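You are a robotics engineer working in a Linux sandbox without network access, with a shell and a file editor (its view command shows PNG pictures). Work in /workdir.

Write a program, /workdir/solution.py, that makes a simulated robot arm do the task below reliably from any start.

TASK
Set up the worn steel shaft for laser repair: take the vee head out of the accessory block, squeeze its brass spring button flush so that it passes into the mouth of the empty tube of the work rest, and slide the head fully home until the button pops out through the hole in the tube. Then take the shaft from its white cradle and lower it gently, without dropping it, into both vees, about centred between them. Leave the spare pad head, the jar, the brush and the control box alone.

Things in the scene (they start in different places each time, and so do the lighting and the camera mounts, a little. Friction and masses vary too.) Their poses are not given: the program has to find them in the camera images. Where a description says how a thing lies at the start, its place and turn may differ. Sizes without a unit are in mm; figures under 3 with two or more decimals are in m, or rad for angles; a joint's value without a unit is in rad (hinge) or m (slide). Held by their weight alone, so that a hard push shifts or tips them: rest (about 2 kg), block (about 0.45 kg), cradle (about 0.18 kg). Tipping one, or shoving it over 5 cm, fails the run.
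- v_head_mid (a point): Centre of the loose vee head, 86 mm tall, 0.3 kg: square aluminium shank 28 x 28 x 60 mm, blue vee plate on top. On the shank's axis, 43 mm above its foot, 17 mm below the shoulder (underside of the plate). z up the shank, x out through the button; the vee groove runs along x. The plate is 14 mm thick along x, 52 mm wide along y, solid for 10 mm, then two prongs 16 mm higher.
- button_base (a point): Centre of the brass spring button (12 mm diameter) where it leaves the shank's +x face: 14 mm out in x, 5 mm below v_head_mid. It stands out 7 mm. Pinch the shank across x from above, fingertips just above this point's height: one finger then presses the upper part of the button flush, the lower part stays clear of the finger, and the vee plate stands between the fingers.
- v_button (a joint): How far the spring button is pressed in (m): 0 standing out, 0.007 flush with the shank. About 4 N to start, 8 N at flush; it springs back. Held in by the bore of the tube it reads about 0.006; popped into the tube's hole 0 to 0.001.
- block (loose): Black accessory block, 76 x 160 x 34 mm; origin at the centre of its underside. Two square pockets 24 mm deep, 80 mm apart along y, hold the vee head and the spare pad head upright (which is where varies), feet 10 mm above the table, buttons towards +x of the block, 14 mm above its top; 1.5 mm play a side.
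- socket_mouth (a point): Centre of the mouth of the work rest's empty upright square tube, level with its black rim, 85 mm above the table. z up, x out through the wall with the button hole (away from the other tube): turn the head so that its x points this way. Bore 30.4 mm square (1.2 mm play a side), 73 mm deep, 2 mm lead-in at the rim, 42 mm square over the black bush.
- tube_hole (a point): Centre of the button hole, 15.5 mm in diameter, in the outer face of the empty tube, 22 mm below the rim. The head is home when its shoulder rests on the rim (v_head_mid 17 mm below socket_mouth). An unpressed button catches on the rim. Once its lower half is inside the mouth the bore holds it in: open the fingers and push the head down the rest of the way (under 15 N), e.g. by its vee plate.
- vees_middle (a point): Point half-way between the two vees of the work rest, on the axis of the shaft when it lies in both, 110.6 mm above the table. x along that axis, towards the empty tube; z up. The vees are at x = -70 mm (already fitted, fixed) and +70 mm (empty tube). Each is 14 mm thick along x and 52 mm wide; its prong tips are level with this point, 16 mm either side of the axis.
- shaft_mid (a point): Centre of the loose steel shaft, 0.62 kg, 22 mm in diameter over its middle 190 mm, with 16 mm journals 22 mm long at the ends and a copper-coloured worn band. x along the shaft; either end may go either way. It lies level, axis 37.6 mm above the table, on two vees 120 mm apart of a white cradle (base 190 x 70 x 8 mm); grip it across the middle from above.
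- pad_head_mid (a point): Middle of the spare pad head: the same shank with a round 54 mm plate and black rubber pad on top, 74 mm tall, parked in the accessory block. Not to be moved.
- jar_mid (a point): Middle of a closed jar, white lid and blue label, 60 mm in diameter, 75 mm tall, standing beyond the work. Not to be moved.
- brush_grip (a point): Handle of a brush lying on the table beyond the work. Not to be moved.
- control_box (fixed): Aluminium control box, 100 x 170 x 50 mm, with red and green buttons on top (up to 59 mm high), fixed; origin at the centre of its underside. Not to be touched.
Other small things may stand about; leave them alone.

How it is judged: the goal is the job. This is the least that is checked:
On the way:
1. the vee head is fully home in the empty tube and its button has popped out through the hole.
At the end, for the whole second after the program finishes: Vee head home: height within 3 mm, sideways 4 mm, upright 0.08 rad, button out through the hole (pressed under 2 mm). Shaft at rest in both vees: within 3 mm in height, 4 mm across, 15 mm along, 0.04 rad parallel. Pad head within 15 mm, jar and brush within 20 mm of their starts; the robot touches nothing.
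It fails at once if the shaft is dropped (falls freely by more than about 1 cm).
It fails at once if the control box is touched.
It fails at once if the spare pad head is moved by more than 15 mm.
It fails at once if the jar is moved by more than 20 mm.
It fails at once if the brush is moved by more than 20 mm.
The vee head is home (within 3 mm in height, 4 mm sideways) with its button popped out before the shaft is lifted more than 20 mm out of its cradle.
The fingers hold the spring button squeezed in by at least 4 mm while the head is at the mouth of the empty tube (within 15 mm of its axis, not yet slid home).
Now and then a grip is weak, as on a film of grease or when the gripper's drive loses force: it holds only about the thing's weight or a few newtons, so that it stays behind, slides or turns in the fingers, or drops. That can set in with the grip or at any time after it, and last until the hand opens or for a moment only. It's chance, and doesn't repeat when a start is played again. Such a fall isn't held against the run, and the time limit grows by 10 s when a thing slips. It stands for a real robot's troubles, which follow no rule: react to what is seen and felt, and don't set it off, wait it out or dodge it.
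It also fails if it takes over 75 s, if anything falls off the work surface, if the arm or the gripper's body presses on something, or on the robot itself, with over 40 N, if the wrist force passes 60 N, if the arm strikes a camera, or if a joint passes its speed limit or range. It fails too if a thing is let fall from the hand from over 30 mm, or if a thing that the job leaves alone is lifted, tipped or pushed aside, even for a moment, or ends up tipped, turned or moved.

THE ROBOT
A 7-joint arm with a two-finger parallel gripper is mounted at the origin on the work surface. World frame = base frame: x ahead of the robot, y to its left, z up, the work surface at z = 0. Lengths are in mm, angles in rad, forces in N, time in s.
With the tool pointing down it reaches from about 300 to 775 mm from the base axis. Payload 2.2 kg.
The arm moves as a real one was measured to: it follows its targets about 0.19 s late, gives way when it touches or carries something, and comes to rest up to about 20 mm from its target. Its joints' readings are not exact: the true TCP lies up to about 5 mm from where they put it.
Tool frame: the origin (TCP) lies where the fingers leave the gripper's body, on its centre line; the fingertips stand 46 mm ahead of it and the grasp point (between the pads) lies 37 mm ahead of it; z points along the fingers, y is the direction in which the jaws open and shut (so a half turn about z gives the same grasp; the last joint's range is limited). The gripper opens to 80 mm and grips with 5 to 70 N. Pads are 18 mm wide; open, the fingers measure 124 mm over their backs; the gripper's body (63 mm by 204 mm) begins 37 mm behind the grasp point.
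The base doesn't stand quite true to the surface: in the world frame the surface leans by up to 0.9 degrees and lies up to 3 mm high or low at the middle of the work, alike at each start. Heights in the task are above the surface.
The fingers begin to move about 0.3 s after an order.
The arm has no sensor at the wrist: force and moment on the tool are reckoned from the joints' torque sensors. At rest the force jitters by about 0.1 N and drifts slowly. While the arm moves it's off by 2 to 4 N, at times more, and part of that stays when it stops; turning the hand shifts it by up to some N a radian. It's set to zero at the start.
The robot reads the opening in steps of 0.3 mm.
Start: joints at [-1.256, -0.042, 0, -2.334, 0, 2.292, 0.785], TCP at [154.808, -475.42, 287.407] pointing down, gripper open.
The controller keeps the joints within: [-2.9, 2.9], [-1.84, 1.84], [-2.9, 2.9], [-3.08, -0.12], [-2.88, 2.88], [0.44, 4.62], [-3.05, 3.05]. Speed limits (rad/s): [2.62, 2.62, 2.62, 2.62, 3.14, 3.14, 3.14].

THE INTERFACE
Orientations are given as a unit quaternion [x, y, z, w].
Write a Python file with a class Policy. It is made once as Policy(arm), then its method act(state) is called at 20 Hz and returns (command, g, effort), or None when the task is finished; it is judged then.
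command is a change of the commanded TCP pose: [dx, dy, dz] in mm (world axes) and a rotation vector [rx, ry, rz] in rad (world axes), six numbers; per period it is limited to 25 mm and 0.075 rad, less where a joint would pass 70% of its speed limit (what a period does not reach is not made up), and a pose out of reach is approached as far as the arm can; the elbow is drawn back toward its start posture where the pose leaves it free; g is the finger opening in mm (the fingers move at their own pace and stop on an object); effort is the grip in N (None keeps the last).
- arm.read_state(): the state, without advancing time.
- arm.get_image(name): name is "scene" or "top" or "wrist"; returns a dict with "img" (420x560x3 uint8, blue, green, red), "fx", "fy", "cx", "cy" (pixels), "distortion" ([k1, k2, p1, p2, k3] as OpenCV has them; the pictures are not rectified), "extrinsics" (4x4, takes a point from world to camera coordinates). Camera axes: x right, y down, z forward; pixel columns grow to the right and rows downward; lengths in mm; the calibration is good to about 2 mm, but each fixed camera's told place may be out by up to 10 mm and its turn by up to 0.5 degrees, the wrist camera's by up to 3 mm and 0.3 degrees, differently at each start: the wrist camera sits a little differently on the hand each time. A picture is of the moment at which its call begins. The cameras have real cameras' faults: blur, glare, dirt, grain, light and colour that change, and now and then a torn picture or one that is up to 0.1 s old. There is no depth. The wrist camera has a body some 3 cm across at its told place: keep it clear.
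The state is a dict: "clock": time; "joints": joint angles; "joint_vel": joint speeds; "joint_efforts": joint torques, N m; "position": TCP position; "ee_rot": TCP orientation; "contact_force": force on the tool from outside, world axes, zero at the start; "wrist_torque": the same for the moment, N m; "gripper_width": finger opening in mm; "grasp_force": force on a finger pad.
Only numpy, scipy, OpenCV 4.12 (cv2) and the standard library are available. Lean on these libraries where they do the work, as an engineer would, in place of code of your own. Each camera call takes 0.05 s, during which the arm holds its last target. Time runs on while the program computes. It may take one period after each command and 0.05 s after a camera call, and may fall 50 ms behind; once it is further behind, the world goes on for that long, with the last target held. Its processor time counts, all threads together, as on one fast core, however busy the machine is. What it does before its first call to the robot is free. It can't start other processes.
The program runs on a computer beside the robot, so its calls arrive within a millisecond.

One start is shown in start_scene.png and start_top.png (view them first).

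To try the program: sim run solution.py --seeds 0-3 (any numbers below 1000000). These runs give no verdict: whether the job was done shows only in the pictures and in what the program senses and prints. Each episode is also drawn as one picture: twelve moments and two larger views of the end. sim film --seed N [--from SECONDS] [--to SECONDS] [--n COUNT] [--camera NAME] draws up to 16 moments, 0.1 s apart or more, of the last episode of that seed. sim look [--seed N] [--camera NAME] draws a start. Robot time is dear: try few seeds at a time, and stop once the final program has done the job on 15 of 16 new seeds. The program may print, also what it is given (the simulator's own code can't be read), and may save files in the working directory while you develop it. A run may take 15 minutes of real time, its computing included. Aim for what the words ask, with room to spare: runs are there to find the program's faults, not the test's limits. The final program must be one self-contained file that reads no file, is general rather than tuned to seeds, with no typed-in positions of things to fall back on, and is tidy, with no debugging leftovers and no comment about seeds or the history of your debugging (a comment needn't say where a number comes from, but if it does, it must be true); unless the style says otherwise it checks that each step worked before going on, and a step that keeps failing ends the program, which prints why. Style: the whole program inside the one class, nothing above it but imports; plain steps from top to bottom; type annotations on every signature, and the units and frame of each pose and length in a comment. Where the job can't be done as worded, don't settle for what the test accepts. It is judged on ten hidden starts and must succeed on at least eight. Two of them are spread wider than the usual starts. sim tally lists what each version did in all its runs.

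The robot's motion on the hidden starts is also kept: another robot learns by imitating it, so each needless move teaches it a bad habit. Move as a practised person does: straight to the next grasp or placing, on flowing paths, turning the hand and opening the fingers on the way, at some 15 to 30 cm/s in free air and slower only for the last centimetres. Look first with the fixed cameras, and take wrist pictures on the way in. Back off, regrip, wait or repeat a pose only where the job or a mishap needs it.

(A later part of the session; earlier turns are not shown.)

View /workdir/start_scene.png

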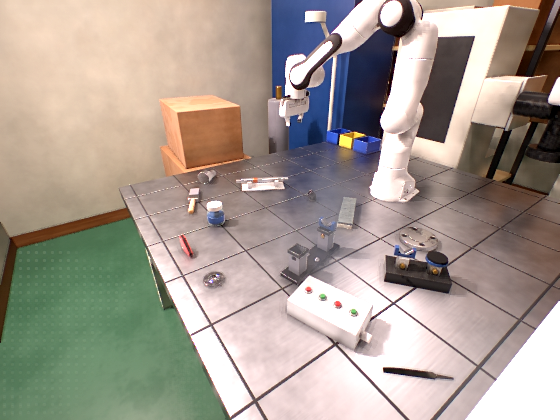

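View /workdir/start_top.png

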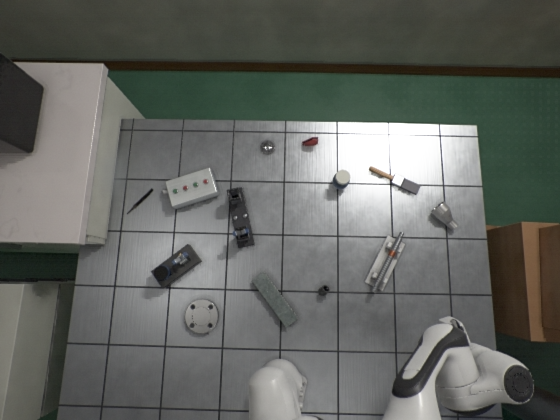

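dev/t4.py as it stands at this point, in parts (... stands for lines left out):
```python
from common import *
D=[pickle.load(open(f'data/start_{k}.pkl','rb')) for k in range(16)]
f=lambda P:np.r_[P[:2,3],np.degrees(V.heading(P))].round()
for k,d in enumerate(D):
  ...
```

```bash
cd /workdir; export OMP_NUM_THREADS=1 OPENBLAS_NUM_THREADS=1
cat > solution.py <<'E'
from typing import Any, Callable, Generator, Sequence

import cv2
import numpy as np
from scipy.spatial.transform import Rotation


class Policy:
    """Fits the vee head into the work rest, then lays the shaft in the two vees.

    Units are mm, rad, N and s unless a comment says otherwise.
    A *pose* is a 4x4 matrix from a thing's frame to the world frame. The head's frame is v_head_mid, the
    block's is v_head_mid with y towards the pad head, the rest's is socket_mouth, and the shaft's is
    shaft_mid with x towards the copper band. A *grip* is such a matrix from a held thing to the tool frame.
    A *place* is a TCP pose as [x, y, z, tilt about x, tilt about y, yaw] in the world frame; without tilt
    the tool points down. A *view* is a rectified picture with its camera's pose.
    Steps that move the arm are generators: they yield one command per period.
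    """

    Steps = Generator[tuple, None, Any]

    class Mishap(Exception):
        """A step did not work, but may on another try."""

    TRIES = 4
    LAG = 0.135           # s by which the arm follows the plan once its dynamics are fed forward
    SPEED = 270.0         # mm/s in free air
    TURN_SPEED = 1.25     # rad/s in free air
    EFFORT = 70.0         # N on a finger pad
    TIP = 46.0            # mm along tool z from the TCP to the fingertips
    HEAD_HALF = 43.0      # mm along the head's z from v_head_mid to its foot and to its prong tips
    HEAD_CRUISE = 225.0   # mm, world z of the TCP at which a held head clears everything
    SHAFT_CRUISE = 185.0  # mm, world z of the TCP at which a held shaft or the fingers clear everything
    SEAT = 24.7           # mm from the rim up to the TCP when the palm rests on a head that is home
    VEES = (-70.0, 0.0, 25.6)  # mm, vees_middle in the rest's frame

    def __init__(self, arm: Any) -> None:
        cv2.setNumThreads(1)
        self.arm = arm
        self.state: dict = {}
        self.models = self.build_models()
        self.rectifiers: dict[str, tuple] = {}
        self.camera_shift = np.zeros(3)        # mm, tool frame: true minus told position of the wrist camera
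        self.block = self.head = self.rest = self.shaft = np.eye(4)  # poses, set by survey()
        self.head_site, self.shaft_site = "block", "cradle"          # where each of the two now is
        self.holding = ""                      # name of the thing in the fingers
        self.grip = self.first_grip = np.eye(4)  # grip as last seen, and as taken
        self.firm_width = 0.0                  # mm, finger opening when the grip was taken
        self.firm_place = np.zeros(6)          # place where the fingers last had that opening
        self.job = self.run()

    def act(self, state: dict) -> tuple | None:
        self.state = state
        return next(self.job, None)

    # ------------------------------------------------------------------------------------------ the job

    def run(self) -> Steps:
        self.start_motion()
        try:
            self.survey()
            yield from self.until_done(self.fit_head, self.find_head_again)
            yield from self.until_done(self.lay_shaft, self.find_shaft_again)
            print("Done: the head is home and the shaft lies in both vees.")
        except RuntimeError as reason:
            print(f"Stopped: {reason}.")

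    def until_done(self, step: Callable[[], Steps], recover: Callable[[], Steps]) -> Steps:
        for attempt in range(self.TRIES):
            try:
                if attempt:
                    yield from recover()
                return (yield from step())
            except self.Mishap as mishap:
                print(f"{self.state['clock']:.1f} s: {mishap}.")
                self.brake()
        raise RuntimeError(f"{step.__name__} failed {self.TRIES} times")

    def survey(self) -> None:
        """Finds the block, the rest and the shaft to some 20 mm in the fixed cameras."""
        self.calibrate_wrist_camera()
        for _ in range(self.TRIES):
            views = [self.picture("top"), self.picture("scene")]
            block_score, self.block, block_seen = self.find_slab(views, "block", (160, 76, 25), self.pose((-40, 0, 28), -np.pi / 2))
            rest_score, self.rest, _ = self.find_slab(views, "rest", (220, 60, 12), self.pose((70, 0, 73)))
            shaft_score, self.shaft = self.find_shaft(views, "cradle", 37.6)
            if min(block_score, rest_score, shaft_score) > 0.35:
                self.head = self.head_in_block(sum(map(self.button_side, views, block_seen)))
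                self.state = self.arm.read_state()
                return
        raise RuntimeError("the fixed cameras do not show the block, the rest and the shaft")

    def fit_head(self) -> Steps:
        if self.head_site == "tube":
            yield from self.come_down_on_head()
            yield from self.seat_head(button_inside=False)
        else:
            yield from self.pick_head()
            yield from self.enter_tube()
            yield from self.seat_head(button_inside=(yield from self.lower_button_into_tube()))
        yield from self.leave_head()

    def pick_head(self) -> Steps:
        """Pinches the shank across the button, with the prong tips just clear of the palm, and lifts it."""
        yaw = self.grasp_yaw(self.head, self.rest, np.pi / 2, 2 * np.pi)
        self.opening = 56.0

        def around_head(pose: np.ndarray) -> np.ndarray:
            return self.over(pose, self.HEAD_HALF - 0.3, yaw)

        if self.head_site == "block":
            sightings = yield from self.approach("block", self.block, around_head, self.HEAD_CRUISE, 9.0, 1.5)
            self.block = self.consensus(sightings)
            self.head = self.head_in_block(sum(self.button_side(view, pose) for view, pose in sightings))
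        else:
            sightings = yield from self.approach("head", self.head, around_head, self.HEAD_CRUISE, 9.0, 1.5)
            self.head = self.consensus(sightings)
        height = around_head(self.head)[2]
        if (yield from self.press(height, 30.0, then_opening=0.0)) > height + 3:
            raise self.Mishap("the hand met something above the head")
        yield from self.take("head", self.head, 28.0, 3.0)
        yield from self.rise(self.HEAD_CRUISE, 50.0)

    def enter_tube(self) -> Steps:
        """Carries the head to the empty tube and lets its foot in."""
        yaw = self.reachable_yaw(self.heading(self.rest) + self.heading(self.grip), 2 * np.pi, self.rest, self.end()[5])

        def foot_on_mouth(rest: np.ndarray) -> np.ndarray:
            return self.place_of(self.level(rest) @ self.pose((0, 0, self.HEAD_HALF)) @ np.linalg.inv(self.grip), yaw)

        cruise = self.HEAD_CRUISE
        for _ in range(self.TRIES):
            self.rest = self.consensus((yield from self.approach("rest", self.rest, foot_on_mouth, cruise, 10.0, 1.2)))
            mouth = foot_on_mouth(self.rest)[2]
            if (yield from self.press(mouth - 40, 35.0, guided_below=mouth - 6, until=mouth - 12)) < mouth - 8:
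                self.holding = ""
                return
            print(f"{self.state['clock']:.1f} s: the foot caught on the rim.")
            cruise = mouth + 12
            yield from self.rise(cruise, 8.0)
        raise RuntimeError("the head's foot does not go into the tube")

    def lower_button_into_tube(self) -> Steps:
        """Lowers the squeezed head until the fingertips all but touch the rim, and lets go of it.

        Returns whether it got that far. Fingers that pressed on the rim would drag the rest as they open.
        """
        height = self.rest[2, 3] + self.TIP + 2.0
        reached = yield from self.press(height, 35.0, guided_below=np.inf, then_opening=60.0)
        if self.touched:
            self.stroke(self.end() + (0, 0, 1.5, 0, 0, 0), ramp=0.1)
        yield from self.release(60.0, 40.0)
        return reached < height + 2

    def seat_head(self, button_inside: bool) -> Steps:
        """Pushes the head home with the palm. One that stands on its button is first squeezed again."""
        seat = self.rest[2, 3] + self.SEAT
        for _ in range(self.TRIES):
            reached = yield from self.press(seat - 20, 35.0, guided_below=np.inf,
                                            firm_above=seat + 1.5 if button_inside else np.inf)
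            if abs(reached - seat) < 2.2:
                return
            if reached < seat:
                raise self.Mishap("there is no head in the tube")
            print(f"{self.state['clock']:.1f} s: the head stands {reached - seat:.0f} mm proud, squeezing its button again.")
            yield from self.squeeze(28.0)
            self.load = 3.0
            button_inside = yield from self.lower_button_into_tube()
        raise RuntimeError("the head does not go home")

    def leave_head(self) -> Steps:
        """Draws the hand up off the head, and notes where the rest stands if it has been shifted."""
        yield from self.rise(self.SHAFT_CRUISE + 15, 8.0)
        score, seen = self.locate(self.picture("wrist"), "fitted rest", self.rest, 12.0)
        if score > 0.35 and np.linalg.norm(seen[:2, 3] - self.rest[:2, 3]) > 2.5:
            self.rest = self.pose((*seen[:2, 3], self.rest[2, 3]), self.heading(seen))
        yield from self.wait_for(lambda: self.planned()[2] > self.rest[2, 3] + 70, 1.0)

    def lay_shaft(self) -> Steps:
        if self.shaft_site == "vees" and self.lies_in_vees(self.shaft):
            return
        yield from self.pick_shaft()
        yield from self.lower_shaft()
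        yield from self.release(50.0, 30.0)
        yield from self.rise(self.SHAFT_CRUISE + 15, 40.0)
        yield from self.follow(0.0)
        for _ in range(self.TRIES):
            score, seen = self.locate(self.picture("wrist"), "shaft", self.shaft, 6.0)
            if score > 0.35 and self.lies_in_vees(seen):
                return
            yield self.command()
        raise self.Mishap("the shaft is not seen lying in both vees")

    def pick_shaft(self) -> Steps:
        """Grips the shaft across its middle, deep in the pads where the table allows, and lifts it."""
        yaw = self.grasp_yaw(self.shaft, self.rest, 0.0, np.pi)
        depth = 38.0 if self.shaft_site == "table" else 34.0  # mm along tool z from the TCP to the shaft's axis
        roll = self.clear_roll(self.shaft, depth, yaw)
        self.opening = 50.0

        def around_shaft(pose: np.ndarray) -> np.ndarray:
            return self.over(pose, depth, yaw, roll)

        name = "cradle" if self.shaft_site == "cradle" else "shaft"
        sightings = yield from self.approach(name, self.shaft, around_shaft, self.SHAFT_CRUISE + 15, 24.0, 2.0)
        self.shaft = self.consensus(sightings)
        height = around_shaft(self.shaft)[2]
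        if (yield from self.press(height, 60.0, then_opening=0.0)) > height + 4:
            raise self.Mishap("the hand met something beside the shaft")
        yield from self.take("shaft", self.shaft, 22.0, 6.1)
        yield from self.rise(max(self.SHAFT_CRUISE, height + 15), self.SHAFT_CRUISE - 45 - height)

    def lower_shaft(self) -> Steps:
        """Carries the shaft over the vees and sets it down until they bear it."""
        turn = self.heading(self.grip)
        yaw = self.reachable_yaw(self.heading(self.rest), np.pi, self.rest, self.end()[5])
        self.shaft = self.level(self.rest) @ self.pose(self.VEES, yaw - turn - self.heading(self.rest))

        def in_vees() -> np.ndarray:
            return self.place_of(self.shaft @ np.linalg.inv(self.grip), yaw)

        self.travel(self.at_height(in_vees(), self.SHAFT_CRUISE), 240.0, 0.6)
        yield from self.follow(0.45)
        for _ in range(self.TRIES):
            self.watch_grip(self.picture("wrist"))
            self.stroke(in_vees() + (0, 0, 8, 0, 0, 0), 90.0, 0.4)
            yield from self.follow(0.3)
            self.watch_grip(self.picture("wrist"))
            self.stroke(self.at_height(in_vees(), self.end()[2]), ramp=0.2)
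            reached = yield from self.press(in_vees()[2] - 10, 20.0)
            if reached > in_vees()[2] + 3:
                self.watch_grip(self.picture("wrist"))
            if self.touched and abs(reached - in_vees()[2]) < 3.5:
                return
            print(f"{self.state['clock']:.1f} s: the shaft stopped {reached - in_vees()[2]:.0f} mm above its place.")
            yield from self.rise(max(reached, in_vees()[2]) + 15, 12.0)
        raise RuntimeError("the shaft does not settle into the vees")

    def lies_in_vees(self, shaft: np.ndarray) -> bool:
        relative = np.linalg.inv(self.level(self.rest) @ self.pose(self.VEES)) @ shaft
        return bool((abs(relative[:3, 3]) < (11, 3.5, 3)).all() and abs(relative[1, 0]) < 0.035)

    # ----------------------------------------------------------------------------------- after a mishap

    def look_back(self, cruise: float) -> Steps:
        """Opens the hand, goes back over the spot of the mishap at world z `cruise`, and returns a view."""
        spot = self.firm_place if self.holding else self.end()
        self.holding, self.load, self.opening = "", 0.0, 70.0
        if self.planned()[2] < self.SHAFT_CRUISE - 5:
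            yield from self.follow(0.0)
            yield from self.release(56.0, 40.0)
            yield from self.rise(cruise, self.SHAFT_CRUISE - 20 - self.planned()[2])
        self.stroke(np.r_[spot[:2], cruise, 0, 0, self.end()[5]])
        yield from self.follow(-self.LAG)
        return self.picture("wrist")

    def find_head_again(self) -> Steps:
        view = yield from self.look_back(self.HEAD_CRUISE)
        sites = [("block", self.block), ("tube", self.rest @ self.pose((0, 0, 11))), ("tube", self.rest @ self.pose((0, 0, -17)))]
        fits = [(*self.locate(view, "head", guess, 6.0), site) for site, guess in sites]
        score, self.head, self.head_site = max(fits, key=lambda fit: fit[0])
        if score < 0.35:
            raise RuntimeError("the head is neither in the block nor in the tube")
        if self.head_site == "block":
            self.head = self.head_in_block(self.button_side(view, self.head))

    def come_down_on_head(self) -> Steps:
        """Brings the open hand down around a head that stands in the tube."""
        self.opening = 60.0
        goal = self.over(self.rest, self.head[2, 3] - self.rest[2, 3] + self.HEAD_HALF + 10, self.end()[5])
        self.stroke(self.at_height(goal, self.end()[2]), ramp=0.3)
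        yield from self.follow(0.3)
        self.stroke(goal, 130.0, 0.4)
        yield from self.follow(0.15)

    def find_shaft_again(self) -> Steps:
        sites = (("cradle", "cradle", 37.6), ("table", "shaft", 11.0), ("vees", "shaft", self.rest[2, 3] + self.VEES[2]))
        view = yield from self.look_back(self.HEAD_CRUISE)
        fits = []
        for site, name, height in sites:
            score, pose = self.locate(view, name, self.find_shaft([view], name, height)[1], 6.0)
            fits.append((score + self.copper(view, pose), pose, site))
        score, self.shaft, self.shaft_site = max(fits, key=lambda fit: fit[0])
        if score < 0.55:
            views = [self.picture("top"), self.picture("scene")]
            fits = [(*self.find_shaft(views, name, height), site) for site, name, height in sites[:2]]
            score, self.shaft, self.shaft_site = max(fits, key=lambda fit: fit[0])
        self.state = self.arm.read_state()

    # ------------------------------------------------------------------------------------------- skills

    def approach(self, name: str, pose: np.ndarray, goal: Callable[[np.ndarray], np.ndarray], cruise: float,
                 gap: float, tolerance: float) -> Steps:
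        """Travels at world z `cruise` and sinks to `gap` above the place `goal(pose)`, looking on the way in.

        Ends while the hand still sinks, once it is within `tolerance` sideways. Returns the (view, pose) seen.
        """
        self.travel(self.at_height(goal(pose), cruise))
        yield from self.follow(0.35)
        if self.holding:
            self.watch_grip(self.picture("wrist"))
            yield self.command()
        self.stroke(self.at_height(self.end(), min(self.end()[2], goal(pose)[2] + gap + 55)), 120.0, 0.4)
        sightings: list[tuple] = []
        deadline = self.state["clock"] + 5
        while self.state["clock"] < deadline:
            view = self.picture("wrist")
            score, seen = self.locate(view, name, pose, 6.0 if len(sightings) > 1 else 24.0)
            if self.holding:
                self.watch_grip(view)
            if score > 0.38:
                sightings.append((view, seen))
                pose = self.consensus(sightings)
            gate = goal(pose) + (0, 0, gap, 0, 0, 0)
            if sightings:
                self.stroke(self.at_height(gate, self.end()[2]), ramp=0.25 if len(sightings) < 3 else 0.15)
            if len(sightings) > 1:
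                self.stroke(gate, 130.0, 0.35)
            miss = abs(self.miss(gate))
            if len(sightings) > 3 and miss[2] < 10 and max(miss[:2]) < tolerance and miss[5] < 0.02:
                return sightings
            yield self.command()
        if self.holding:
            raise RuntimeError(f"the wrist camera does not show the {name} where it should be")
        raise self.Mishap(f"the wrist camera does not show the {name} where it should be")

    def press(self, floor: float, speed: float, guided_below: float = -np.inf, firm_above: float = np.inf,
              until: float = -np.inf, then_opening: float | None = None) -> Steps:
        """Sinks towards `floor` until it feels a light touch, and returns the TCP's height (all in world z).

        Below `guided_below` the hand gives way sideways. Above `firm_above` it pushes through up to 18 N.
        Past `until` it returns still moving. `then_opening` is ordered so that the fingers move on arrival.
        """
        self.touched = False
        unloaded, bias = np.median(self.forces[-6:]), self.bias[2]
        drop = self.end()[2] - floor
        self.stroke(self.at_height(self.end(), floor), speed, 0.2) if drop else None
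        while self.state["clock"] < self.finish_time() + self.LAG:
            height = self.place()[2]
            force = np.mean(self.forces[-2:]) - unloaded
            behind = height - self.planned(-self.LAG)[2]
            if force > 18 if height > firm_above else force > 8 or (force > 3.5 and behind > 2.5):
                self.touched, self.bias[2] = True, bias
                self.origin, self.strokes = self.at_height(self.planned(), height), []
                break
            if height < guided_below:
                self.steering[:2] = 0
            if height < until:
                self.brake_to(height)
                break
            if then_opening is not None and self.state["clock"] > self.finish_time() - 0.15 and behind < 2.5:
                self.opening = then_opening
            yield self.command()
        return self.place()[2]

    def squeeze(self, width: float) -> Steps:
        """Closes the fingers on something `width` thick; a weak grip is opened and taken again."""
        for _ in range(self.TRIES):
            self.opening = 0.0
            yield from self.wait_for(lambda: self.state["gripper_width"] < width + 12, 1.0)
            self.steering[:2] = 0
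            firm = yield from self.wait_for(lambda: self.state["grasp_force"] > 0.85 * self.EFFORT, 0.5)
            if self.state["gripper_width"] < width - 4 or (firm and self.state["gripper_width"] > width + 2):
                raise self.Mishap(f"the fingers closed to {self.state['gripper_width']:.0f} mm, not {width:.0f}")
            if firm:
                return
            print(f"{self.state['clock']:.1f} s: the grip is weak, taking it again.")
            yield from self.release(width + 22, width + 16)
        raise RuntimeError("the grip stays weak")

    def take(self, name: str, pose: np.ndarray, width: float, weight: float) -> Steps:
        """Grips a thing and notes how it sits: the pads centre it along tool y and square it up."""
        yield from self.squeeze(width)
        grip = np.linalg.inv(self.tool_pose()) @ pose
        quarter = np.pi / 2 * round(self.heading(grip) / (np.pi / 2))
        self.grip = self.first_grip = self.pose((grip[0, 3], 0, grip[2, 3]), quarter) @ np.diag([1.0, -1, -1, 1])
        self.holding, self.load, self.firm_width = name, weight, self.state["gripper_width"]

    def release(self, opening: float, clear: float) -> Steps:
        """Orders `opening` and waits until the fingers are `clear` apart."""
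        self.holding, self.opening, self.load = "", opening, 0.0
        if not (yield from self.wait_for(lambda: self.state["gripper_width"] > clear, 1.5)):
            raise RuntimeError("the fingers do not open")

    def rise(self, height: float, clear: float) -> Steps:
        """Starts straight up to world z `height`; ends `clear` higher, so that the next move blends in."""
        self.origin, self.strokes, self.steering = self.place(), [], np.ones(6)
        start = self.origin[2]
        self.stroke(self.at_height(self.origin, height), 200.0, 0.45 if height - start > 25 else 0.25)
        yield from self.wait_for(lambda: self.planned()[2] > start + clear, 2.0)

    def reachable_yaw(self, yaw: float, period: float, pose: np.ndarray, near: float) -> float:
        """The equivalent of `yaw` nearest to `near` that the last joint can hold over `pose`."""
        options = yaw + period * np.arange(-3, 4)
        return float(min(options, key=lambda option: abs(option - near) + self.wrist_strain(option, pose)))

    def grasp_yaw(self, thing: np.ndarray, target: np.ndarray, across: float, period: float) -> float:
        """Of the two grasps of a thing, the one with the least turning up to laying it along the target."""
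        def cost(yaw: float) -> float:
            later = self.reachable_yaw(yaw + self.heading(target) - self.heading(thing), period, target, yaw)
            return abs(yaw - self.end()[5]) + abs(later - yaw) + self.wrist_strain(yaw, thing) + self.wrist_strain(later, target)

        return float(min(self.heading(thing) + across + np.pi * np.arange(-3, 4), key=cost))

    @staticmethod
    def wrist_strain(yaw: float, pose: np.ndarray) -> float:
        """A cost that grows steeply as the last joint nears the end of its range."""
        return 100 * max(0.0, abs(np.pi / 4 + np.arctan2(pose[1, 3], pose[0, 3]) - yaw) - 2.6)

    def clear_roll(self, shaft: np.ndarray, depth: float, yaw: float) -> float:
        """The least roll of the hand about the shaft that keeps the gripper's body off the rest and the block."""
        solid = np.vstack([self.models[name]["points"] @ pose[:3, :3].T + pose[:3, 3]
                           for name, pose in (("fitted rest", self.rest), ("empty block", self.block))])

        def room(roll: float) -> float:
            place = self.over(shaft, depth, yaw, roll)
            local = self.orientation(place).inv().apply(solid - place[:3])
            outside = np.c_[abs(local[:, :2]) - (31.5, 102), local[:, 2]].clip(0)
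            return float(np.linalg.norm(outside, axis=1).min())

        rolls = (0.0,) if self.shaft_site == "table" else (0.0, 0.12, -0.12, 0.22, -0.22, 0.32, -0.32)
        best = next((roll for roll in rolls if room(roll) > 14), max(rolls, key=room))
        if room(best) == 0:
            raise RuntimeError("there is no room for the hand beside the shaft")
        return best

    def over(self, pose: np.ndarray, distance: float, near_yaw: float, roll: float = 0.0) -> np.ndarray:
        """The place `distance` above a pose and square with it, swung by `roll` about tool x."""
        yaw = near_yaw + (self.heading(pose) - near_yaw + np.pi / 4) % (np.pi / 2) - np.pi / 4
        tool = self.pose(pose[:3, 3], yaw)
        tool[:3, :3] = tool[:3, :3] @ Rotation.from_rotvec([np.pi + roll, 0, 0]).as_matrix()
        return self.place_of(tool @ self.pose((0, 0, -distance)), yaw)

    # ------------------------------------------------------------------------------------------- motion

    def start_motion(self) -> None:
        """The plan is a sum of overlapping strokes from an origin; the commands make the arm follow it."""
        self.origin = self.place_of(self.tool_pose(), self.heading(self.tool_pose()))  # place
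        self.strokes: list[tuple] = []         # (start time, run time, ramp time, change of place, sideways bow)
        self.sent = self.origin.copy()         # place last commanded
        self.bias = np.zeros(6)                # integrated tracking error, as a change of place
        self.steering = np.ones(6)             # 0 where the hand is left to give way
        self.opening, self.load = 80.0, 0.0    # mm between the fingers, N carried
        self.forces = [0.0]                    # N, world z, one per command
        self.touched = False                   # whether the last press ended on something
        self.last_command = self.state["clock"]

    def place(self) -> np.ndarray:
        return self.place_of(self.tool_pose(), self.sent[5])

    def miss(self, goal: np.ndarray) -> np.ndarray:
        """Goal place minus present place, the sideways part taken 70 mm down the tool."""
        error = goal - self.place()
        error[:2] += 70 * error[[4, 3]] * (-1, 1)
        return error

    def planned(self, ahead: float = 0.0) -> np.ndarray:
        """The place that the plan holds `ahead` seconds from now."""
        def covered(time: float, ramp: float) -> float:
            if time > ramp:
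                return time - ramp / 2
            return (time - ramp / np.pi * np.sin(np.pi * time / ramp)) / 2 if time > 0 else 0.0

        place = self.origin.copy()
        for start, run, ramp, change, bow in self.strokes:
            time = self.state["clock"] + ahead - start
            share = (covered(time, ramp) - covered(time - run, ramp)) / run
            place += share * change + 4 * share * (1 - share) * bow
        return place

    def end(self) -> np.ndarray:
        return self.planned(1000.0)

    def finish_time(self) -> float:
        return max((start + run + ramp for start, run, ramp, _, _ in self.strokes), default=0.0)

    def stroke(self, goal: np.ndarray, speed: float = SPEED, ramp: float = 0.5, bow: Sequence[float] = (0.0,) * 6) -> None:
        """Adds a smooth move from the plan's end to the place `goal`, starting now."""
        change = goal - self.end()
        length = np.hypot(np.linalg.norm(change[:3]), 3 * np.linalg.norm(bow))
        run = max(ramp, length / speed, np.linalg.norm(change[3:]) / self.TURN_SPEED)
        if abs(change).max() > 1e-6:
            self.strokes.append((self.state["clock"], run, ramp, change, np.asarray(bow)))

    def travel(self, goal: np.ndarray, speed: float = SPEED, ramp: float = 0.5) -> None:
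        """A stroke that bows outwards where the straight line would fold the arm up near its base."""
        middle = (self.end()[:2] + goal[:2]) / 2
        radius = min(np.linalg.norm(self.end()[:2]), np.linalg.norm(goal[:2]), 400.0)
        self.stroke(goal, speed, ramp, np.r_[middle * max(0.0, radius / np.linalg.norm(middle) - 1), np.zeros(4)])

    def brake(self) -> None:
        """Replaces the plan by a smooth stop."""
        ramp = 0.3
        change = (self.planned(0.01) - self.planned()) / 0.01 * ramp
        self.origin = self.planned() - change / 2
        self.strokes = [(self.state["clock"] - ramp, ramp, ramp, change, np.zeros(6))]

    def wait_for(self, condition: Callable[[], bool], timeout: float) -> Steps:
        deadline = self.state["clock"] + timeout
        while not condition():
            if self.state["clock"] >= deadline:
                return False
            yield self.command()
        return True

    def follow(self, remaining: float) -> Steps:
        """Follows the plan until `remaining` seconds before its end."""
        yield from self.wait_for(lambda: self.state["clock"] >= self.finish_time() - remaining, 10.0)

    def command(self) -> tuple:
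        """One period's command: the plan, what the arm needs to follow it, and feedback on the error."""
        self.feel_grip()
        self.forces.append(self.state["contact_force"][2])
        period, self.last_command = min(self.state["clock"] - self.last_command, 0.1), self.state["clock"]
        error = self.miss(self.planned(-self.LAG)) * self.steering
        most = np.repeat([3.0, 0.01], 3)  # mm, rad
        self.bias = np.clip(self.bias + 1.7 * period * np.clip(error, -most, most), -8 * most, 8 * most)
        before, here, after = (self.planned(ahead) for ahead in (-0.05, 0.0, 0.05))
        lead = self.feed_forward((after - before) / 0.1, (after + before - 2 * here) / 0.05 ** 2, error)
        change = here + lead + self.bias + 0.2 * error - self.sent
        change /= max(1.0, np.linalg.norm(change[:3]) / 24, np.linalg.norm(change[3:]) / 0.07)
        turn = self.orientation(self.sent + change) * self.orientation(self.sent).inv()
        self.sent = self.sent + change
        return np.r_[change[:3], turn.as_rotvec()], self.opening, self.EFFORT

    def feel_grip(self) -> None:
        if self.holding and self.state["gripper_width"] > self.firm_width - 2:
            self.firm_place = self.place()
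        if self.holding and self.state["gripper_width"] < 8:
            raise self.Mishap(f"the {self.holding} slipped out of the fingers")

    def feed_forward(self, velocity: np.ndarray, acceleration: np.ndarray, error: np.ndarray) -> np.ndarray:
        """How far the target must lead (a change of place) to overcome inertia, damping, friction and load.

        The constants are in SI units, per joint or at the TCP, fitted to recorded moves of this arm.
        """
        per_si = np.repeat([1000.0, 1.0], 3)
        jacobian = self.jacobian()
        inverse = np.linalg.pinv(jacobian)
        elbow_drift = -0.5 * self.state["joints"][2] * (np.eye(7) - inverse @ jacobian)[2]
        wanted_rates = inverse @ ((velocity + 3 * error) / per_si) + elbow_drift
        stiffness = np.diag([17, 35.5, 23.5, 19, 43, 34, 9.3]) + jacobian.T * np.repeat([378, 17], 3) @ jacobian
        damping = np.diag([4.6, 7.3, 3.2, 4.5, 3, 3, 1]) + jacobian.T * np.repeat([34, 2.3], 3) @ jacobian
        inertia = np.diag([0.63, 0.86, 0.12, 0, 0.03, 0.03, 0.03]) + 4.6 * jacobian[:3].T @ jacobian[:3]
        friction = np.array([0.29, 1.08, 0.36, 0.83, 1.19, 0.91, 0.47]) * np.tanh(wanted_rates / 0.006)
        weight = self.load * jacobian[2] + (0, -1.06, 0, 0.69, 0, -0.19, 0)
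        torque = inertia @ inverse @ (acceleration / per_si) + damping @ inverse @ (velocity / per_si) + friction + weight
        return jacobian @ np.linalg.solve(stiffness, torque) * per_si

    def jacobian(self) -> np.ndarray:
        """From joint rates to the TCP's velocity (m/s) and turn rate in the world frame."""
        lengths, offsets = (0, 0, 0, 82.5, -82.5, 0, 88), (333, 0, 316, 0, 384, 0, 0)  # mm, modified DH
        twists = np.pi / 2 * np.array([0, -1, 1, 1, -1, 1, 1])
        frame, axes, arms = np.eye(4), [], []
        for length, offset, twist, angle in zip(lengths, offsets, twists, self.state["joints"]):
            link = self.moved(np.eye(4), np.array([length, 0, 0, twist, 0, 0]))
            frame = frame @ link @ self.pose((0, 0, offset), angle)
            axes.append(frame[:3, 2])
            arms.append((self.state["position"] - frame[:3, 3]) / 1000)
        return np.c_[np.cross(axes, arms), axes].T

    # -------------------------------------------------------------------------------------------- poses

    @staticmethod
    def pose(position: Sequence[float], yaw: float = 0.0) -> np.ndarray:
        c, s = np.cos(yaw), np.sin(yaw)
        return np.array([[c, -s, 0, position[0]], [s, c, 0, position[1]], [0, 0, 1, position[2]], [0, 0, 0, 1]])

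    @staticmethod
    def heading(pose: np.ndarray) -> float:
        return float(np.arctan2(pose[1, 0], pose[0, 0]))

    def level(self, pose: np.ndarray) -> np.ndarray:
        return self.pose(pose[:3, 3], self.heading(pose))

    @staticmethod
    def moved(pose: np.ndarray, step: np.ndarray) -> np.ndarray:
        """A pose shifted by step[:3] and turned about its own origin by step[3:], both in the outer frame."""
        result = pose.copy()
        result[:3, 3] += step[:3]
        result[:3, :3] = Rotation.from_rotvec(step[3:]).as_matrix() @ pose[:3, :3]
        return result

    @staticmethod
    def step_between(start: np.ndarray, end: np.ndarray) -> np.ndarray:
        return np.r_[end[:3, 3] - start[:3, 3], Rotation.from_matrix(end[:3, :3] @ start[:3, :3].T).as_rotvec()]

    def consensus(self, sightings: list[tuple]) -> np.ndarray:
        """The median of the latest poses seen, which a torn or stale picture does not disturb."""
        last = sightings[-1][1]
        return self.moved(last, np.median([self.step_between(last, pose) for _, pose in sightings[-5:]], 0))

    def tool_pose(self) -> np.ndarray:
        pose = self.pose(self.state["position"])
        pose[:3, :3] = Rotation.from_quat(self.state["ee_rot"]).as_matrix()
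        return pose

    @staticmethod
    def orientation(place: np.ndarray) -> Rotation:
        return Rotation.from_euler("XYZ", place[3:]) * Rotation.from_rotvec([np.pi, 0, 0])

    @staticmethod
    def place_of(tool: np.ndarray, near_yaw: float) -> np.ndarray:
        angles = Rotation.from_matrix(tool[:3, :3] * (1, -1, -1)).as_euler("XYZ")
        angles[2] = near_yaw + (angles[2] - near_yaw + np.pi) % (2 * np.pi) - np.pi
        return np.r_[tool[:3, 3], angles]

    @staticmethod
    def at_height(place: np.ndarray, height: float) -> np.ndarray:
        return np.r_[place[:2], height, place[3:]]

    # ----------------------------------------------------------------------------------- finding things

    def calibrate_wrist_camera(self) -> None:
        """Finds how the wrist camera sits on the hand from where it sees the open fingertips."""
        for _ in range(self.TRIES):
            view = self.in_tool_frame(self.picture("wrist"))
            _, pose = self.search(view, "fingers", np.eye(4), 4.0, [0.0], 1.2)
            score, pose = self.refine(view, "fingers", pose, (3, 3, 2, 1e-5, 1e-5, 1e-5))
            if score > 0.45 and np.linalg.norm(pose[:3, 3]) < 4.5:
                self.camera_shift = -pose[:3, 3]
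                return
        print("The fingertips are not seen clearly; keeping the wrist camera's told place.")

    def find_slab(self, views: list[dict], name: str, size: Sequence[float], origin: np.ndarray) -> tuple[float, np.ndarray, list]:
        """Finds a thing by its dark base of `size` (length, width, height); `origin` is its frame on that base."""
        points, colour = self.from_above(views[0], size[2])
        grey = cv2.morphologyEx(np.ascontiguousarray(colour[..., 0]), cv2.MORPH_CLOSE, np.ones((3, 3), np.uint8))
        points, grey = points[::2, ::2], cv2.pyrDown(grey)
        x, y = np.meshgrid(*[np.arange(-16, 17) * 8.0] * 2)
        yaws = np.arange(0, np.pi, np.pi / 30)
        contrasts = []
        for yaw in yaws:
            margin = np.maximum(abs(x * np.cos(yaw) + y * np.sin(yaw)) - size[0] / 2,
                                abs(y * np.cos(yaw) - x * np.sin(yaw)) - size[1] / 2)
            inner, outer = (np.clip(1 - abs(margin - middle) / 10, 0, 1) for middle in (-9, 10))
            contrasts.append(cv2.filter2D(grey, -1, (outer / outer.sum() - inner / inner.sum()).astype(np.float32)))
        best_yaws = yaws[np.argmax(contrasts, 0)]
        guesses = [self.pose(points[at], best_yaws[at] + turn) @ origin
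                   for at in self.peaks(np.max(contrasts, 0), 3) for turn in (0, np.pi)]
        score, poses = max((self.confirm(views, name, guess) for guess in guesses), key=lambda fit: fit[0])
        return score, poses[0], poses

    def find_shaft(self, views: list[dict], name: str, height: float) -> tuple[float, np.ndarray]:
        """Finds the shaft, lying level at world z `height`, by its copper band."""
        points, colour = self.from_above(views[0], height + 5)
        red = np.ascontiguousarray(colour[..., 1])
        around_band = np.array([self.pose((0, 0, 0), yaw) @ self.pose((-32, side, 0))
                                for yaw in np.arange(0, 2 * np.pi, 0.05) for side in (-3, 0, 3)])
        fits = []
        for at in self.peaks(cv2.GaussianBlur(red, (0, 0), 1.5) - cv2.GaussianBlur(red, (0, 0), 5), 6):
            guesses = self.pose((*points[at][:2], height)) @ around_band
            score, poses = self.confirm(views, name, self.best_of(views[0], name, guesses, guesses[0], 0.5))
            fits.append((score + self.copper(views[0], poses[0]) / 2, poses[0]))
        return max(fits, key=lambda fit: fit[0])

    def confirm(self, views: list[dict], name: str, guess: np.ndarray) -> tuple[float, list[np.ndarray]]:
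        """The mean score of a guess in the views, and its pose in each: the cameras disagree by up to 25 mm."""
        fits = [self.search(views[0], name, guess, 11.0, np.arange(-2, 3) * 0.035, 0.5)]
        fits += [self.search(view, name, fits[0][1], 28.0, [0.0], 0.5) for view in views[1:]]
        return float(np.mean([score for score, _ in fits])), [pose for _, pose in fits]

    def redness(self, view: dict, pose: np.ndarray, points: Sequence) -> np.ndarray:
        """Red against blue at a table of points given in the frame of `pose`."""
        return self.sample(view["colour"], self.project(view, np.asarray(points) @ pose[:3, :3].T + pose[:3, 3]))[..., 1]

    def copper(self, view: dict, shaft: np.ndarray) -> float:
        """How much redder the band is than the steel on either side of it."""
        red = self.redness(view, shaft, [[(x + dx, 0, 5) for dx in (-6, 0, 6)] for x in (32, 2, 62)]).mean(1)
        return float(np.clip(red[0] - max(red[1:]), 0, 0.25))

    def button_side(self, view: dict, block: np.ndarray) -> float:
        """Positive if brass shows on the +x side of the two shanks in the block, negative if on the -x side."""
        red = self.redness(view, block, [[(side * x, y, -1) for x in (17, 20) for y in (-3, 3, 77, 83)] for side in (1, -1)])
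        brass = (red - np.median(view["colour"][::8, ::8, 1]) - 0.1).clip(0).mean(1)
        return float(brass[0] - brass[1])

    def head_in_block(self, button_side: float) -> np.ndarray:
        return self.block @ self.pose((0, 0, 0), 0.0 if button_side > 0 else np.pi)

    def locate(self, view: dict, name: str, guess: np.ndarray, reach: float) -> tuple[float, np.ndarray]:
        """The score and pose of a thing in a wrist view, up to `reach` sideways from the guess."""
        turns, blur = (np.arange(-3, 4) * 0.04, 3.0) if reach > 15 else ([0.0], 2.0)
        _, pose = self.search(view, name, self.level(guess), reach, turns, blur)
        return self.refine(view, name, pose, (5, 5, 5, 0.01, 0.01, 0.05))

    def watch_grip(self, view: dict) -> None:
        """Updates the grip from a wrist view. Its depth and pitch change only if the thing has clearly slid."""
        view = self.in_tool_frame(view)
        score, grip = self.refine(view, self.holding, self.first_grip, (2, 0.4, 0.1, 0.002, 0.008, 0.002))
        pads = self.pose((0, 0, 37))
        pitches = [pads @ self.moved(np.eye(4), np.array([0, 0, 0, 0, pitch, 0])) @ np.linalg.inv(pads)
                   for pitch in np.arange(-6, 7) * 0.06]
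        slides = np.arange(-3, 42 if self.holding == "head" else 13, 1.5)
        guesses = np.array([pitch @ self.pose((0, 0, slide)) for pitch in pitches for slide in slides]) @ self.first_grip
        guess = self.best_of(view, self.holding, guesses, self.first_grip, 2.0)
        slid_score, slid = self.refine(view, self.holding, guess, (3, 0.3, 3, 0.002, 0.03, 0.002))
        change = abs(self.step_between(self.first_grip, slid))
        if slid_score > max(score + 0.05, 0.42) and (change[2] > 2.5 or change[4] > 0.05):
            print(f"{self.state['clock']:.1f} s: the {self.holding} has slid {change[2]:.0f} mm and turned {change[4]:.2f} rad.")
            self.grip = self.first_grip = slid
        elif score > 0.38:
            self.grip = grip

    def from_above(self, view: dict, height: float) -> tuple[np.ndarray, np.ndarray]:
        """A 4 mm grid of world points at z `height` over the arm's reach, and the view's colour at each."""
        x, y = np.meshgrid(np.arange(140, 860, 4.0), np.arange(-680, 680, 4.0))
        points = np.dstack([x, y, np.full_like(x, height)])
        return points, self.sample(view["colour"], self.project(view, points))

    @staticmethod
    def peaks(scores: np.ndarray, count: int) -> list[tuple[int, int]]:
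        scores, found = scores.copy(), []
        for _ in range(count):
            column, row = cv2.minMaxLoc(scores)[3]
            found.append((row, column))
            cv2.circle(scores, (column, row), 12, -1e9, -1)
        return found

    # ---------------------------------------------------------------------- fitting edge models to views

    def picture(self, camera: str) -> dict:
        self.state = self.arm.read_state()
        tool = self.tool_pose()
        shot = self.arm.get_image(camera)
        self.state = self.arm.read_state()
        return self.prepare(camera, shot, tool)

    def prepare(self, camera: str, shot: dict, tool: np.ndarray) -> dict:
        """A view: its colour is log brightness and log red against blue, so that edges ignore the exposure."""
        matrix = np.array([[shot["fx"], 0, shot["cx"]], [0, shot["fy"], shot["cy"]], [0, 0, 1]])
        if camera not in self.rectifiers:
            self.rectifiers[camera] = cv2.initUndistortRectifyMap(
                matrix, np.asarray(shot["distortion"]), None, matrix, shot["img"].shape[1::-1], cv2.CV_16SC2)
        image = cv2.remap(shot["img"], *self.rectifiers[camera], cv2.INTER_LINEAR, borderMode=cv2.BORDER_REPLICATE)
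        logs = cv2.LUT(image, np.log(np.arange(256, dtype=np.float32) + 30))
        colour = cv2.transform(logs, np.array([[0.25, 0.5, 0.25], [-0.7, 0, 0.7]], np.float32))
        view = {"colour": cv2.GaussianBlur(colour, (0, 0), 0.7), "matrix": matrix, "tool": tool, "fields": {},
                "camera": np.linalg.inv(shot["extrinsics"]), "free": np.ones(image.shape[:2], np.uint8)}
        if camera == "wrist":
            view["camera"][:3, 3] += tool[:3, :3] @ self.camera_shift
            self.mask_hand(view)
        return view

    def mask_hand(self, view: dict) -> None:
        """Marks the pixels covered by the fingers and by what they hold."""
        half = self.state["gripper_width"] / 2
        # Boxes in the tool frame, as their spans along x, y and z.
        boxes = [((-10, 10), (side * (half + inner), side * (half + outer)), span)
                 for side in (-1, 1) for inner, outer, span in ((-1, 15, (26, 43)), (8, 26, (0, 28)))]
        depth = self.grip[2, 3]
        boxes += {"": [], "shaft": [((-30, 117), (-12, 12), (depth - 9, depth + 5))],
                  "head": [((-14, 15), (-15, 15), (0, depth + 44)), ((-26, 27), (-8, 8), (0, depth - 16))]}[self.holding]
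        for spans in boxes:
            corners = self.project(self.in_tool_frame(view), np.stack(np.meshgrid(*spans), 3).reshape(-1, 3))
            cv2.fillConvexPoly(view["free"], cv2.convexHull(corners.astype(np.int32)), 0)

    @staticmethod
    def in_tool_frame(view: dict) -> dict:
        return view | {"camera": np.linalg.inv(view["tool"]) @ view["camera"], "free": np.ones_like(view["free"])}

    @staticmethod
    def project(view: dict, points: np.ndarray) -> np.ndarray:
        rays = (points - view["camera"][:3, 3]) @ (view["camera"][:3, :3] @ view["matrix"].T)
        return rays[..., :2] / np.maximum(rays[..., 2:], 1.0)

    @staticmethod
    def sample(image: np.ndarray, pixels: np.ndarray) -> np.ndarray:
        return cv2.remap(image, pixels.astype(np.float32), None, cv2.INTER_LINEAR, borderMode=cv2.BORDER_REPLICATE)

    def facing_edges(self, view: dict, name: str, pose: np.ndarray) -> tuple[np.ndarray, np.ndarray]:
        """The model's edge points that its own solids do not hide, and their tangents, in its frame."""
        model = self.models[name]
        eye = (view["camera"][:3, 3] - pose[:3, 3]) @ pose[:3, :3]
        side = np.cross(model["tangents"], eye - model["points"])
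        points = model["points"] + side * (model["radii"] / np.linalg.norm(side, axis=1))[:, None]
        start, rate = points.T[:, None], 1 / (eye - points + 1e-9).T[:, None]
        low = (model["solids"].T[:3, :, None] + 0.2 - start) * rate
        high = (model["solids"].T[3:, :, None] - 0.2 - start) * rate
        hidden = (np.minimum(low, high).max(0).clip(0) < np.maximum(low, high).min(0)).any(0)
        return points[~hidden], model["tangents"][~hidden]

    def outline(self, view: dict, name: str, pose: np.ndarray) -> tuple[np.ndarray, np.ndarray, np.ndarray]:
        """Pixels of the edges in sight, their directions, and how they move with a step of the pose."""
        arms, tangents = (part @ pose[:3, :3].T for part in self.facing_edges(view, name, pose))
        pixels = self.project(view, arms + pose[:3, 3])
        shift = np.stack([self.project(view, arms + pose[:3, 3] + axis) - pixels for axis in np.eye(3)], 2)
        along = np.einsum("nkj,nj->nk", shift, tangents)
        length = np.linalg.norm(along, axis=1)
        keep = ((pixels > 4) & (pixels < np.array(view["free"].shape[::-1]) - 5)).all(1)
        keep[keep] = view["free"][tuple(pixels[keep].astype(int).T[::-1])]
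        keep &= length > 0.25 * np.linalg.norm(shift, axis=1).max(1)
        jacobian = np.concatenate([shift, np.cross(arms[:, None], shift)], 2)
        return pixels[keep], along[keep] / length[keep, None], jacobian[keep]

    @staticmethod
    def edge_field(view: dict, blur: float) -> np.ndarray:
        """Per pixel, the edge's direction as (cos, sin) of twice its angle, fading out where it is faint."""
        if blur not in view["fields"]:
            shrink = 2 if blur >= 2 else 1
            colour = cv2.GaussianBlur(view["colour"], (0, 0), blur)[::shrink, ::shrink]
            gx, gy = (cv2.Sobel(colour, cv2.CV_32F, *order, scale=0.125 * (0.7 + blur) / shrink) for order in ((1, 0), (0, 1)))
            xx, yy, xy = (cv2.transform(product, np.ones((1, 2), np.float32)) for product in (gx * gx, gy * gy, gx * gy))
            power = xx + yy
            power += 4 * np.median(power[::8, ::8]) + 0.03 ** 2
            view["fields"][blur] = cv2.merge([(yy - xx) / power, -2 * xy / power])
        return view["fields"][blur]

    @staticmethod
    def doubled(along: np.ndarray) -> np.ndarray:
        """Directions in the form of the edge field."""
        x, y = along[..., 0], along[..., 1]
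        return (np.stack([x * x - y * y, 2 * x * y], -1) / (x * x + y * y + 1e-9)[..., None]).astype(np.float32)

    def best_of(self, view: dict, name: str, poses: np.ndarray, typical: np.ndarray, blur: float) -> np.ndarray:
        """The pose whose edges agree best with the view; which edges show is judged at the typical pose."""
        field = self.edge_field(view, blur)
        points, tangents = self.facing_edges(view, name, typical)
        turns, positions = poses[:, :3, :3].transpose(0, 2, 1), poses[:, None, :3, 3]
        pixels = self.project(view, points @ turns + positions)
        along = self.project(view, (points + tangents) @ turns + positions) - pixels
        found = cv2.remap(field, (pixels * len(field) / len(view["colour"])).astype(np.float32), None, cv2.INTER_LINEAR)
        return poses[np.einsum("pnk,pnk->p", found, self.doubled(along)).argmax()]

    def search(self, view: dict, name: str, pose: np.ndarray, reach: float, turns: Sequence[float],
               blur: float) -> tuple[float, np.ndarray]:
        """The best score and pose among sideways shifts of up to `reach` and the given turns about z."""
        field = self.edge_field(view, blur)
        scale = len(field) / len(view["colour"])
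        pixels, along, jacobian = self.outline(view, name, pose)
        if len(pixels) < 20:
            return 0.0, pose
        pitch = (0.6 + 0.9 * blur) * np.linalg.norm(view["camera"][:3, 3] - pose[:3, 3]) / view["matrix"][0, 0]
        pitch = max(pitch, reach / 12)
        line = np.arange(-(reach // pitch), reach // pitch + 1) * pitch
        grid = np.stack(np.meshgrid(line, line), 2).reshape(-1, 2).astype(np.float32)
        rates = (scale * jacobian[:, :, :2].reshape(-1, 2)).astype(np.float32)
        shifts = cv2.gemm(grid, rates, 1, None, 0, flags=cv2.GEMM_2_T)
        best = (-1.0, pose)
        for turn in turns:
            at = shifts + (scale * (pixels + turn * jacobian[:, :, 5])).astype(np.float32).ravel()
            found = cv2.remap(field, at.reshape(len(grid), -1, 2), None, cv2.INTER_NEAREST)
            scores = np.einsum("gn,n->g", found.reshape(len(grid), -1), self.doubled(along).ravel()) / len(pixels)
            if scores.max() > best[0]:
                best = (float(scores.max()), self.moved(pose, np.r_[grid[scores.argmax()], 0, 0, 0, turn]))
        return best

    def refine(self, view: dict, name: str, pose: np.ndarray, slack: Sequence[float]) -> tuple[float, np.ndarray]:
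        """Pulls the model's edges onto the view's by robust least squares; `slack` is the step expected.

        The score, from 0 to 1, is the share of the model's edges that end on an edge in the view.
        """
        offsets = np.arange(-11, 11.1, 0.5)  # pixels across an edge
        score = 0.0
        for widths in ((4, 4, 2.5, 2.5, 1.5, 1.5), (1.5, 1, 1)):
            pixels, along, jacobian = self.outline(view, name, pose)
            if len(pixels) < 20:
                return 0.0, pose
            normal = along[:, ::-1] * (1, -1)
            rows = np.einsum("nk,nkj->nj", normal, jacobian)
            across = pixels[:, None] + normal[:, None] * offsets[:, None]
            profile = sum(self.sample(view["colour"], across + along[:, None] * s) for s in (-3, -1.5, 0, 1.5, 3)) / 5
            slope = np.hypot(*np.moveaxis(profile[:, 2:] - profile[:, :-2], 2, 0))
            before, here, after = slope[:, :-2], slope[:, 1:-1], slope[:, 2:]
            noise = 2.5 * np.median(slope) + 0.015
            strength = np.where((here >= before) & (here > after), here ** 2 / (here ** 2 + noise ** 2), 0)
            edges = offsets[2:-2] + 0.25 * (after - before) / np.maximum(2 * here - before - after, 1e-6)
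            step, each = np.zeros(6), np.arange(len(pixels))
            for width in widths:
                pull = strength / (1 + 0.25 * ((edges - (rows @ step)[:, None]) / width) ** 2) ** 3
                nearest = pull.argmax(1)
                weighted = rows.T * pull[each, nearest] / 4
                step = np.linalg.solve(weighted @ rows + np.diag(np.asarray(slack) ** -2.0), weighted @ edges[each, nearest])
                score = float(pull[each, nearest].mean())
            pose = self.moved(pose, step)
        return score, pose

    @staticmethod
    def build_models() -> dict[str, dict]:
        """Edge models in mm, each in its thing's frame (the fingers: open, in the tool frame).

        A model holds points on its edges, their tangents, a radius for points that stand for the flank of
        a cylinder, and the boxes that hide edges. Sizes the task does not give were measured in pictures.
        """
        def chain(corners: list) -> list:
            return list(zip(corners, corners[1:]))

        def ring(x: float, y: float, z: float, half_x: float, half_y: float) -> list:
            return chain([(x + a * half_x, y + b * half_y, z) for a, b in ((-1, -1), (1, -1), (1, 1), (-1, 1), (-1, -1))])

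        def part(edges: Sequence, solids: Sequence = (), radius: float = 0.0, spacing: float = 4.0) -> dict:
            points, tangents = [], []
            for a, b in np.array(edges, float):
                length = np.linalg.norm(b - a)
                count = max(1, round(min(length, 16 + 0.4 * length) / spacing))
                points += [a + (b - a) * (i + 0.5) / count for i in range(count)]
                tangents += [(b - a) / length] * count
            return {"points": np.array(points), "tangents": np.array(tangents),
                    "radii": np.full(len(points), radius), "solids": np.reshape(solids, (-1, 6))}

        def join(*parts: dict) -> dict:
            return {key: np.concatenate([p[key] for p in parts]) for key in parts[0]}

        def box(x: float, y: float, half_x: float, half_y: float, z0: float, z1: float, bore: float = 0.0) -> dict:
            low, high = ring(x, y, z0, half_x, half_y), ring(x, y, z1, half_x, half_y)
            x0, y0, x1, y1 = x - half_x, y - half_y, x + half_x, y + half_y
            walls = [(x0, y0, x - bore, y1), (x + bore, y0, x1, y1), (x0, y0, x1, y - bore), (x0, y + bore, x1, y1)]
            return part(low + high + [(a[0], b[0]) for a, b in zip(low, high)],
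                        [(a, b, z0, c, d, z1) for a, b, c, d in (walls if bore else [(x0, y0, x1, y1)])])

        def vee(x: float, z: float) -> dict:
            half = 6.85  # the plate's edges are bevelled
            profile = [(-26, 0), (26, 0), (26, 26), (16, 26), (0, 10), (-16, 26), (-26, 26)]
            faces = [chain([(x + side, y, z + h) for y, h in profile + profile[:1]]) for side in (-half, half)]
            steps = ((-26, 26, 10), (-26, -16, 26), (16, 26, 26), (-16, -8, 18), (8, 16, 18))
            return part(faces[0] + faces[1] + [((x - half, y, z + h), (x + half, y, z + h)) for y, h in profile],
                        [(x - half, y0, z, x + half, y1, z + h) for y0, y1, h in steps])

        def tube(x: float, bore: float) -> dict:
            return join(box(x, 0, 18, 18, -73, -9.5, min(bore, 15.2)), box(x, 0, 21, 21, -9.5, 0, bore))

        head = join(box(0, 0, 14, 14, -43, 17), vee(0, 17))
        pad_head = part(chain([(27 * np.cos(a), 80 + 27 * np.sin(a), 27) for a in np.linspace(0, 2 * np.pi, 25)]),
                        [(-22, 58, 22, 22, 102, 26)])
        block = join(pad_head, box(0, 40, 38, 80, -53, -19))
        stand = join(box(-70, 0, 110, 29.7, -85, -73), tube(-140, 0), vee(-140, 0))
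        mouth = part(ring(0, 0, -2, 15.2, 15.2) + ring(0, 0, -9.5, 15.2, 15.2))
        # The copper band is listed twice, to weigh more than the highlights on the steel.
        sections = ((-95, 95, 11), (-117, -95, 8), (95, 117, 8), (22, 42, 11.2), (22, 42, 11.2))
        flanks = [part([((a, 0, 0), (b, 0, 0)), ((b, 0, 0), (a, 0, 0))], radius=r) for a, b, r in sections]
        ends = [part(chain([(x, r * np.cos(angle), r * np.sin(angle)) for angle in np.linspace(0.3, np.pi - 0.3, 9)]))
                for a, b, r in sections for x in (a, b) if abs(x) > 100 or r > 8]
        cradle_sides = part([((-85, y, -29.6), (85, y, -29.6)) for y in (-35, 35)])
        tip = [((10.4, 39.5, 41.3), (10.4, 53, 41.3)), ((10.4, 53.4, 41.3), (10.4, 53.8, 27.2)),
               ((10.4, 48.9, 41.3), (10.4, 48.3, 27.2)), ((10.4, 40, 27.2), (10.4, 48.3, 27.2)),
               ((-7.6, 40.5, 27.8), (-7.6, 48.5, 27.8))]
        tips = [[(x, side * y, z) for x, y, z in edge] for edge in tip for side in (-1, 1)]
        tips += [((-7.6, -40.2, 27.8), (10.4, -39.2, 27.2)), ((-7.6, 48.5, 27.8), (10.4, 48.3, 27.2)),
                 ((-7.6, 40.7, 27.8), (-7.6, 40.3, 36))]
        return {"head": head, "block": join(head, block), "empty block": block,
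                "rest": join(stand, tube(0, 17), mouth), "fitted rest": join(stand, tube(0, 0), vee(0, 0)),
                "shaft": join(*flanks, *ends), "cradle": join(*flanks, *ends, cradle_sides),
                "fingers": part(tips, spacing=1.5)}
E
python3 - <<'E'
s=open('/workdir/solution.py').read()
# one continuous stroke from above the rim to the release height
a=s.index("    def fit_head");b=s.index("    def pick_head")
s=s[:a]+'''    def fit_head(self) -> Steps:
        if self.head_site == "tube":
            yield from self.come_down_on_head()
        else:
            yield from self.pick_head()
            yield from self.insert_head()
        yield from self.seat_head()
        yield from self.leave_head()

'''+s[b:]
a=s.index("    def enter_tube");b=s.index("    def leave_head")
s=s[:a]+'''    def insert_head(self) -> Steps:
        """Carries the head to the empty tube and slides it in as far as the fingers allow."""
        yaw = self.reachable_yaw(self.heading(self.rest) + self.heading(self.grip), 2 * np.pi, self.rest, self.end()[5])

        def foot_on_mouth(rest: np.ndarray) -> np.ndarray:
            return self.place_of(self.level(rest) @ self.pose((0, 0, self.HEAD_HALF)) @ np.linalg.inv(self.grip), yaw)

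        cruise = self.HEAD_CRUISE
        for _ in range(self.TRIES):
            self.rest = self.consensus((yield from self.approach("rest", self.rest, foot_on_mouth, cruise, 10.0, 1.2)))
            mouth = foot_on_mouth(self.rest)[2]
            if (yield from self.lower_to_rim(mouth - 6)) < mouth - 8:
                return
            print(f"{self.state['clock']:.1f} s: the foot caught on the rim.")
            cruise = mouth + 12
            yield from self.rise(cruise, 8.0)
        raise RuntimeError("the head's foot does not go into the tube")

    def lower_to_rim(self, guided_below: float) -> Steps:
        """Lowers the squeezed head until the fingertips all but touch the rim; returns the TCP's world z.

        Fingers that pressed on the rim would drag the rest along as they open.
        """
        reached = yield from self.press(self.rest[2, 3] + self.TIP + 2.0, 35.0, guided_below, then_opening=60.0)
        if self.touched:
            self.stroke(self.end() + (0, 0, 1.5, 0, 0, 0), ramp=0.1)
        return reached

    def seat_head(self) -> Steps:
        """Lets go and pushes the head home with the palm. One that stands on its button is squeezed again."""
        seat = self.rest[2, 3] + self.SEAT
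        for _ in range(self.TRIES):
            button_inside = self.place()[2] < self.rest[2, 3] + self.TIP + 4.5
            yield from self.release(60.0, 40.0)
            reached = yield from self.press(seat - 20, 35.0, np.inf, firm_above=seat + 1.5 if button_inside else np.inf)
            if abs(reached - seat) < 2.2:
                return
            if reached < seat:
                raise self.Mishap("there is no head in the tube")
            print(f"{self.state['clock']:.1f} s: the head stands {reached - seat:.0f} mm proud, squeezing its button again.")
            yield from self.squeeze(28.0)
            yield from self.lower_to_rim(np.inf)
        raise RuntimeError("the head does not go home")

'''+s[b:]
s=s.replace("""              until: float = -np.inf, then_opening""","""              then_opening""").replace("        Past `until` it returns still moving. `then_opening`","        `then_opening`")
s=s.replace("""            if height < until:
                self.brake_to(height)
                break
""","").replace("""        drop = self.end()[2] - floor
        self.stroke(self.at_height(self.end(), floor), speed, 0.2) if drop else None
""","""        self.stroke(self.at_height(self.end(), floor), speed, 0.2)
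""")
open('/workdir/solution.py','w').write(s)
s=open('/workdir/dev/wrap.txt').read()
a=s.index("    def locate(");b=s.index("    def act(")
s=s[:a]+'''    def locate(s, view, name, guess, *a, **k):
        r=super().locate(view,name,guess,*a,**k); s.looks.append((len(s.shots)-1,name,guess,r[1],r[0],0)); return r
    def refine(s, view, name, pose, slack):
        r=super().refine(view,name,pose,slack); s.sc=getattr(s,'sc',[])[-1:]+[r[0]]; return r
    def watch_grip(s, view):
        g=s.first_grip; super().watch_grip(view); s.looks.append((len(s.shots)-1,s.holding,g,s.grip,s.sc[0],1))
    def press(s,floor,*a,**k):
        z=yield from super().press(floor,*a,**k)
        print('  press t %.1f z-floor %.1f z-rim %.1f touched %d'%(s.state['clock'],z-floor,z-s.rest[2,3],s.touched)); return z
'''+s[b:]
s=s.replace("s.reference(s.state['clock']-s.LAG)","s.planned(-s.LAG)").replace("print(s.path)","print(s.path)")
open('/workdir/dev/wrap.txt','w').write(s)
s=open('/workdir/dev/common.py').read()
s=s.replace("V=Policy(None)","V=Policy(None);V.state={'gripper_width':80}")
open('/workdir/dev/common.py','w').write(s)
E
cat > dev/t4.py <<'E'
from common import *
D=[pickle.load(open(f'data/start_{k}.pkl','rb')) for k in range(16)]
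f=lambda P:np.r_[P[:2,3],np.degrees(V.heading(P))].round()
for k,d in enumerate(D):
  for a in ('','2'):
    t=time.process_time()
    vs=[V.prepare('top',d['top'+a],None),V.prepare('scene',d['scene'+a],None)]
    s1,b,bs=V.find_slab(vs,"block",(160,76,25),V.pose((-40,0,28),-np.pi/2));s2,r,_=V.find_slab(vs,"rest",(220,60,12),V.pose((70,0,73)));t1=time.process_time()
    s3,s=V.find_shaft(vs,'cradle',37.6)
    V.state=d['state'];v=V.in_tool_frame(V.prepare('wrist',d['wrist'],V.tool_pose()));_,p=V.search(v,'fingers',np.eye(4),4,[0.],1.2);sc,p=V.refine(v,'fingers',p,(3,3,2,1e-5,1e-5,1e-5))
    V.shaft_site='cradle';V.rest=r;V.block=b
    print(k,f(b),f(r),f(s),np.array([s1,s2,s3]),'btn %.2f'%(sum(map(V.button_side,vs,bs))*np.sign(b[0,0])),round(t1-t,2),round(time.process_time()-t1,2),'%.2f'%sc,p[:3,3],'roll',V.clear_roll(s,34,V.heading(s)))
E
python3 dev/t4.py
```

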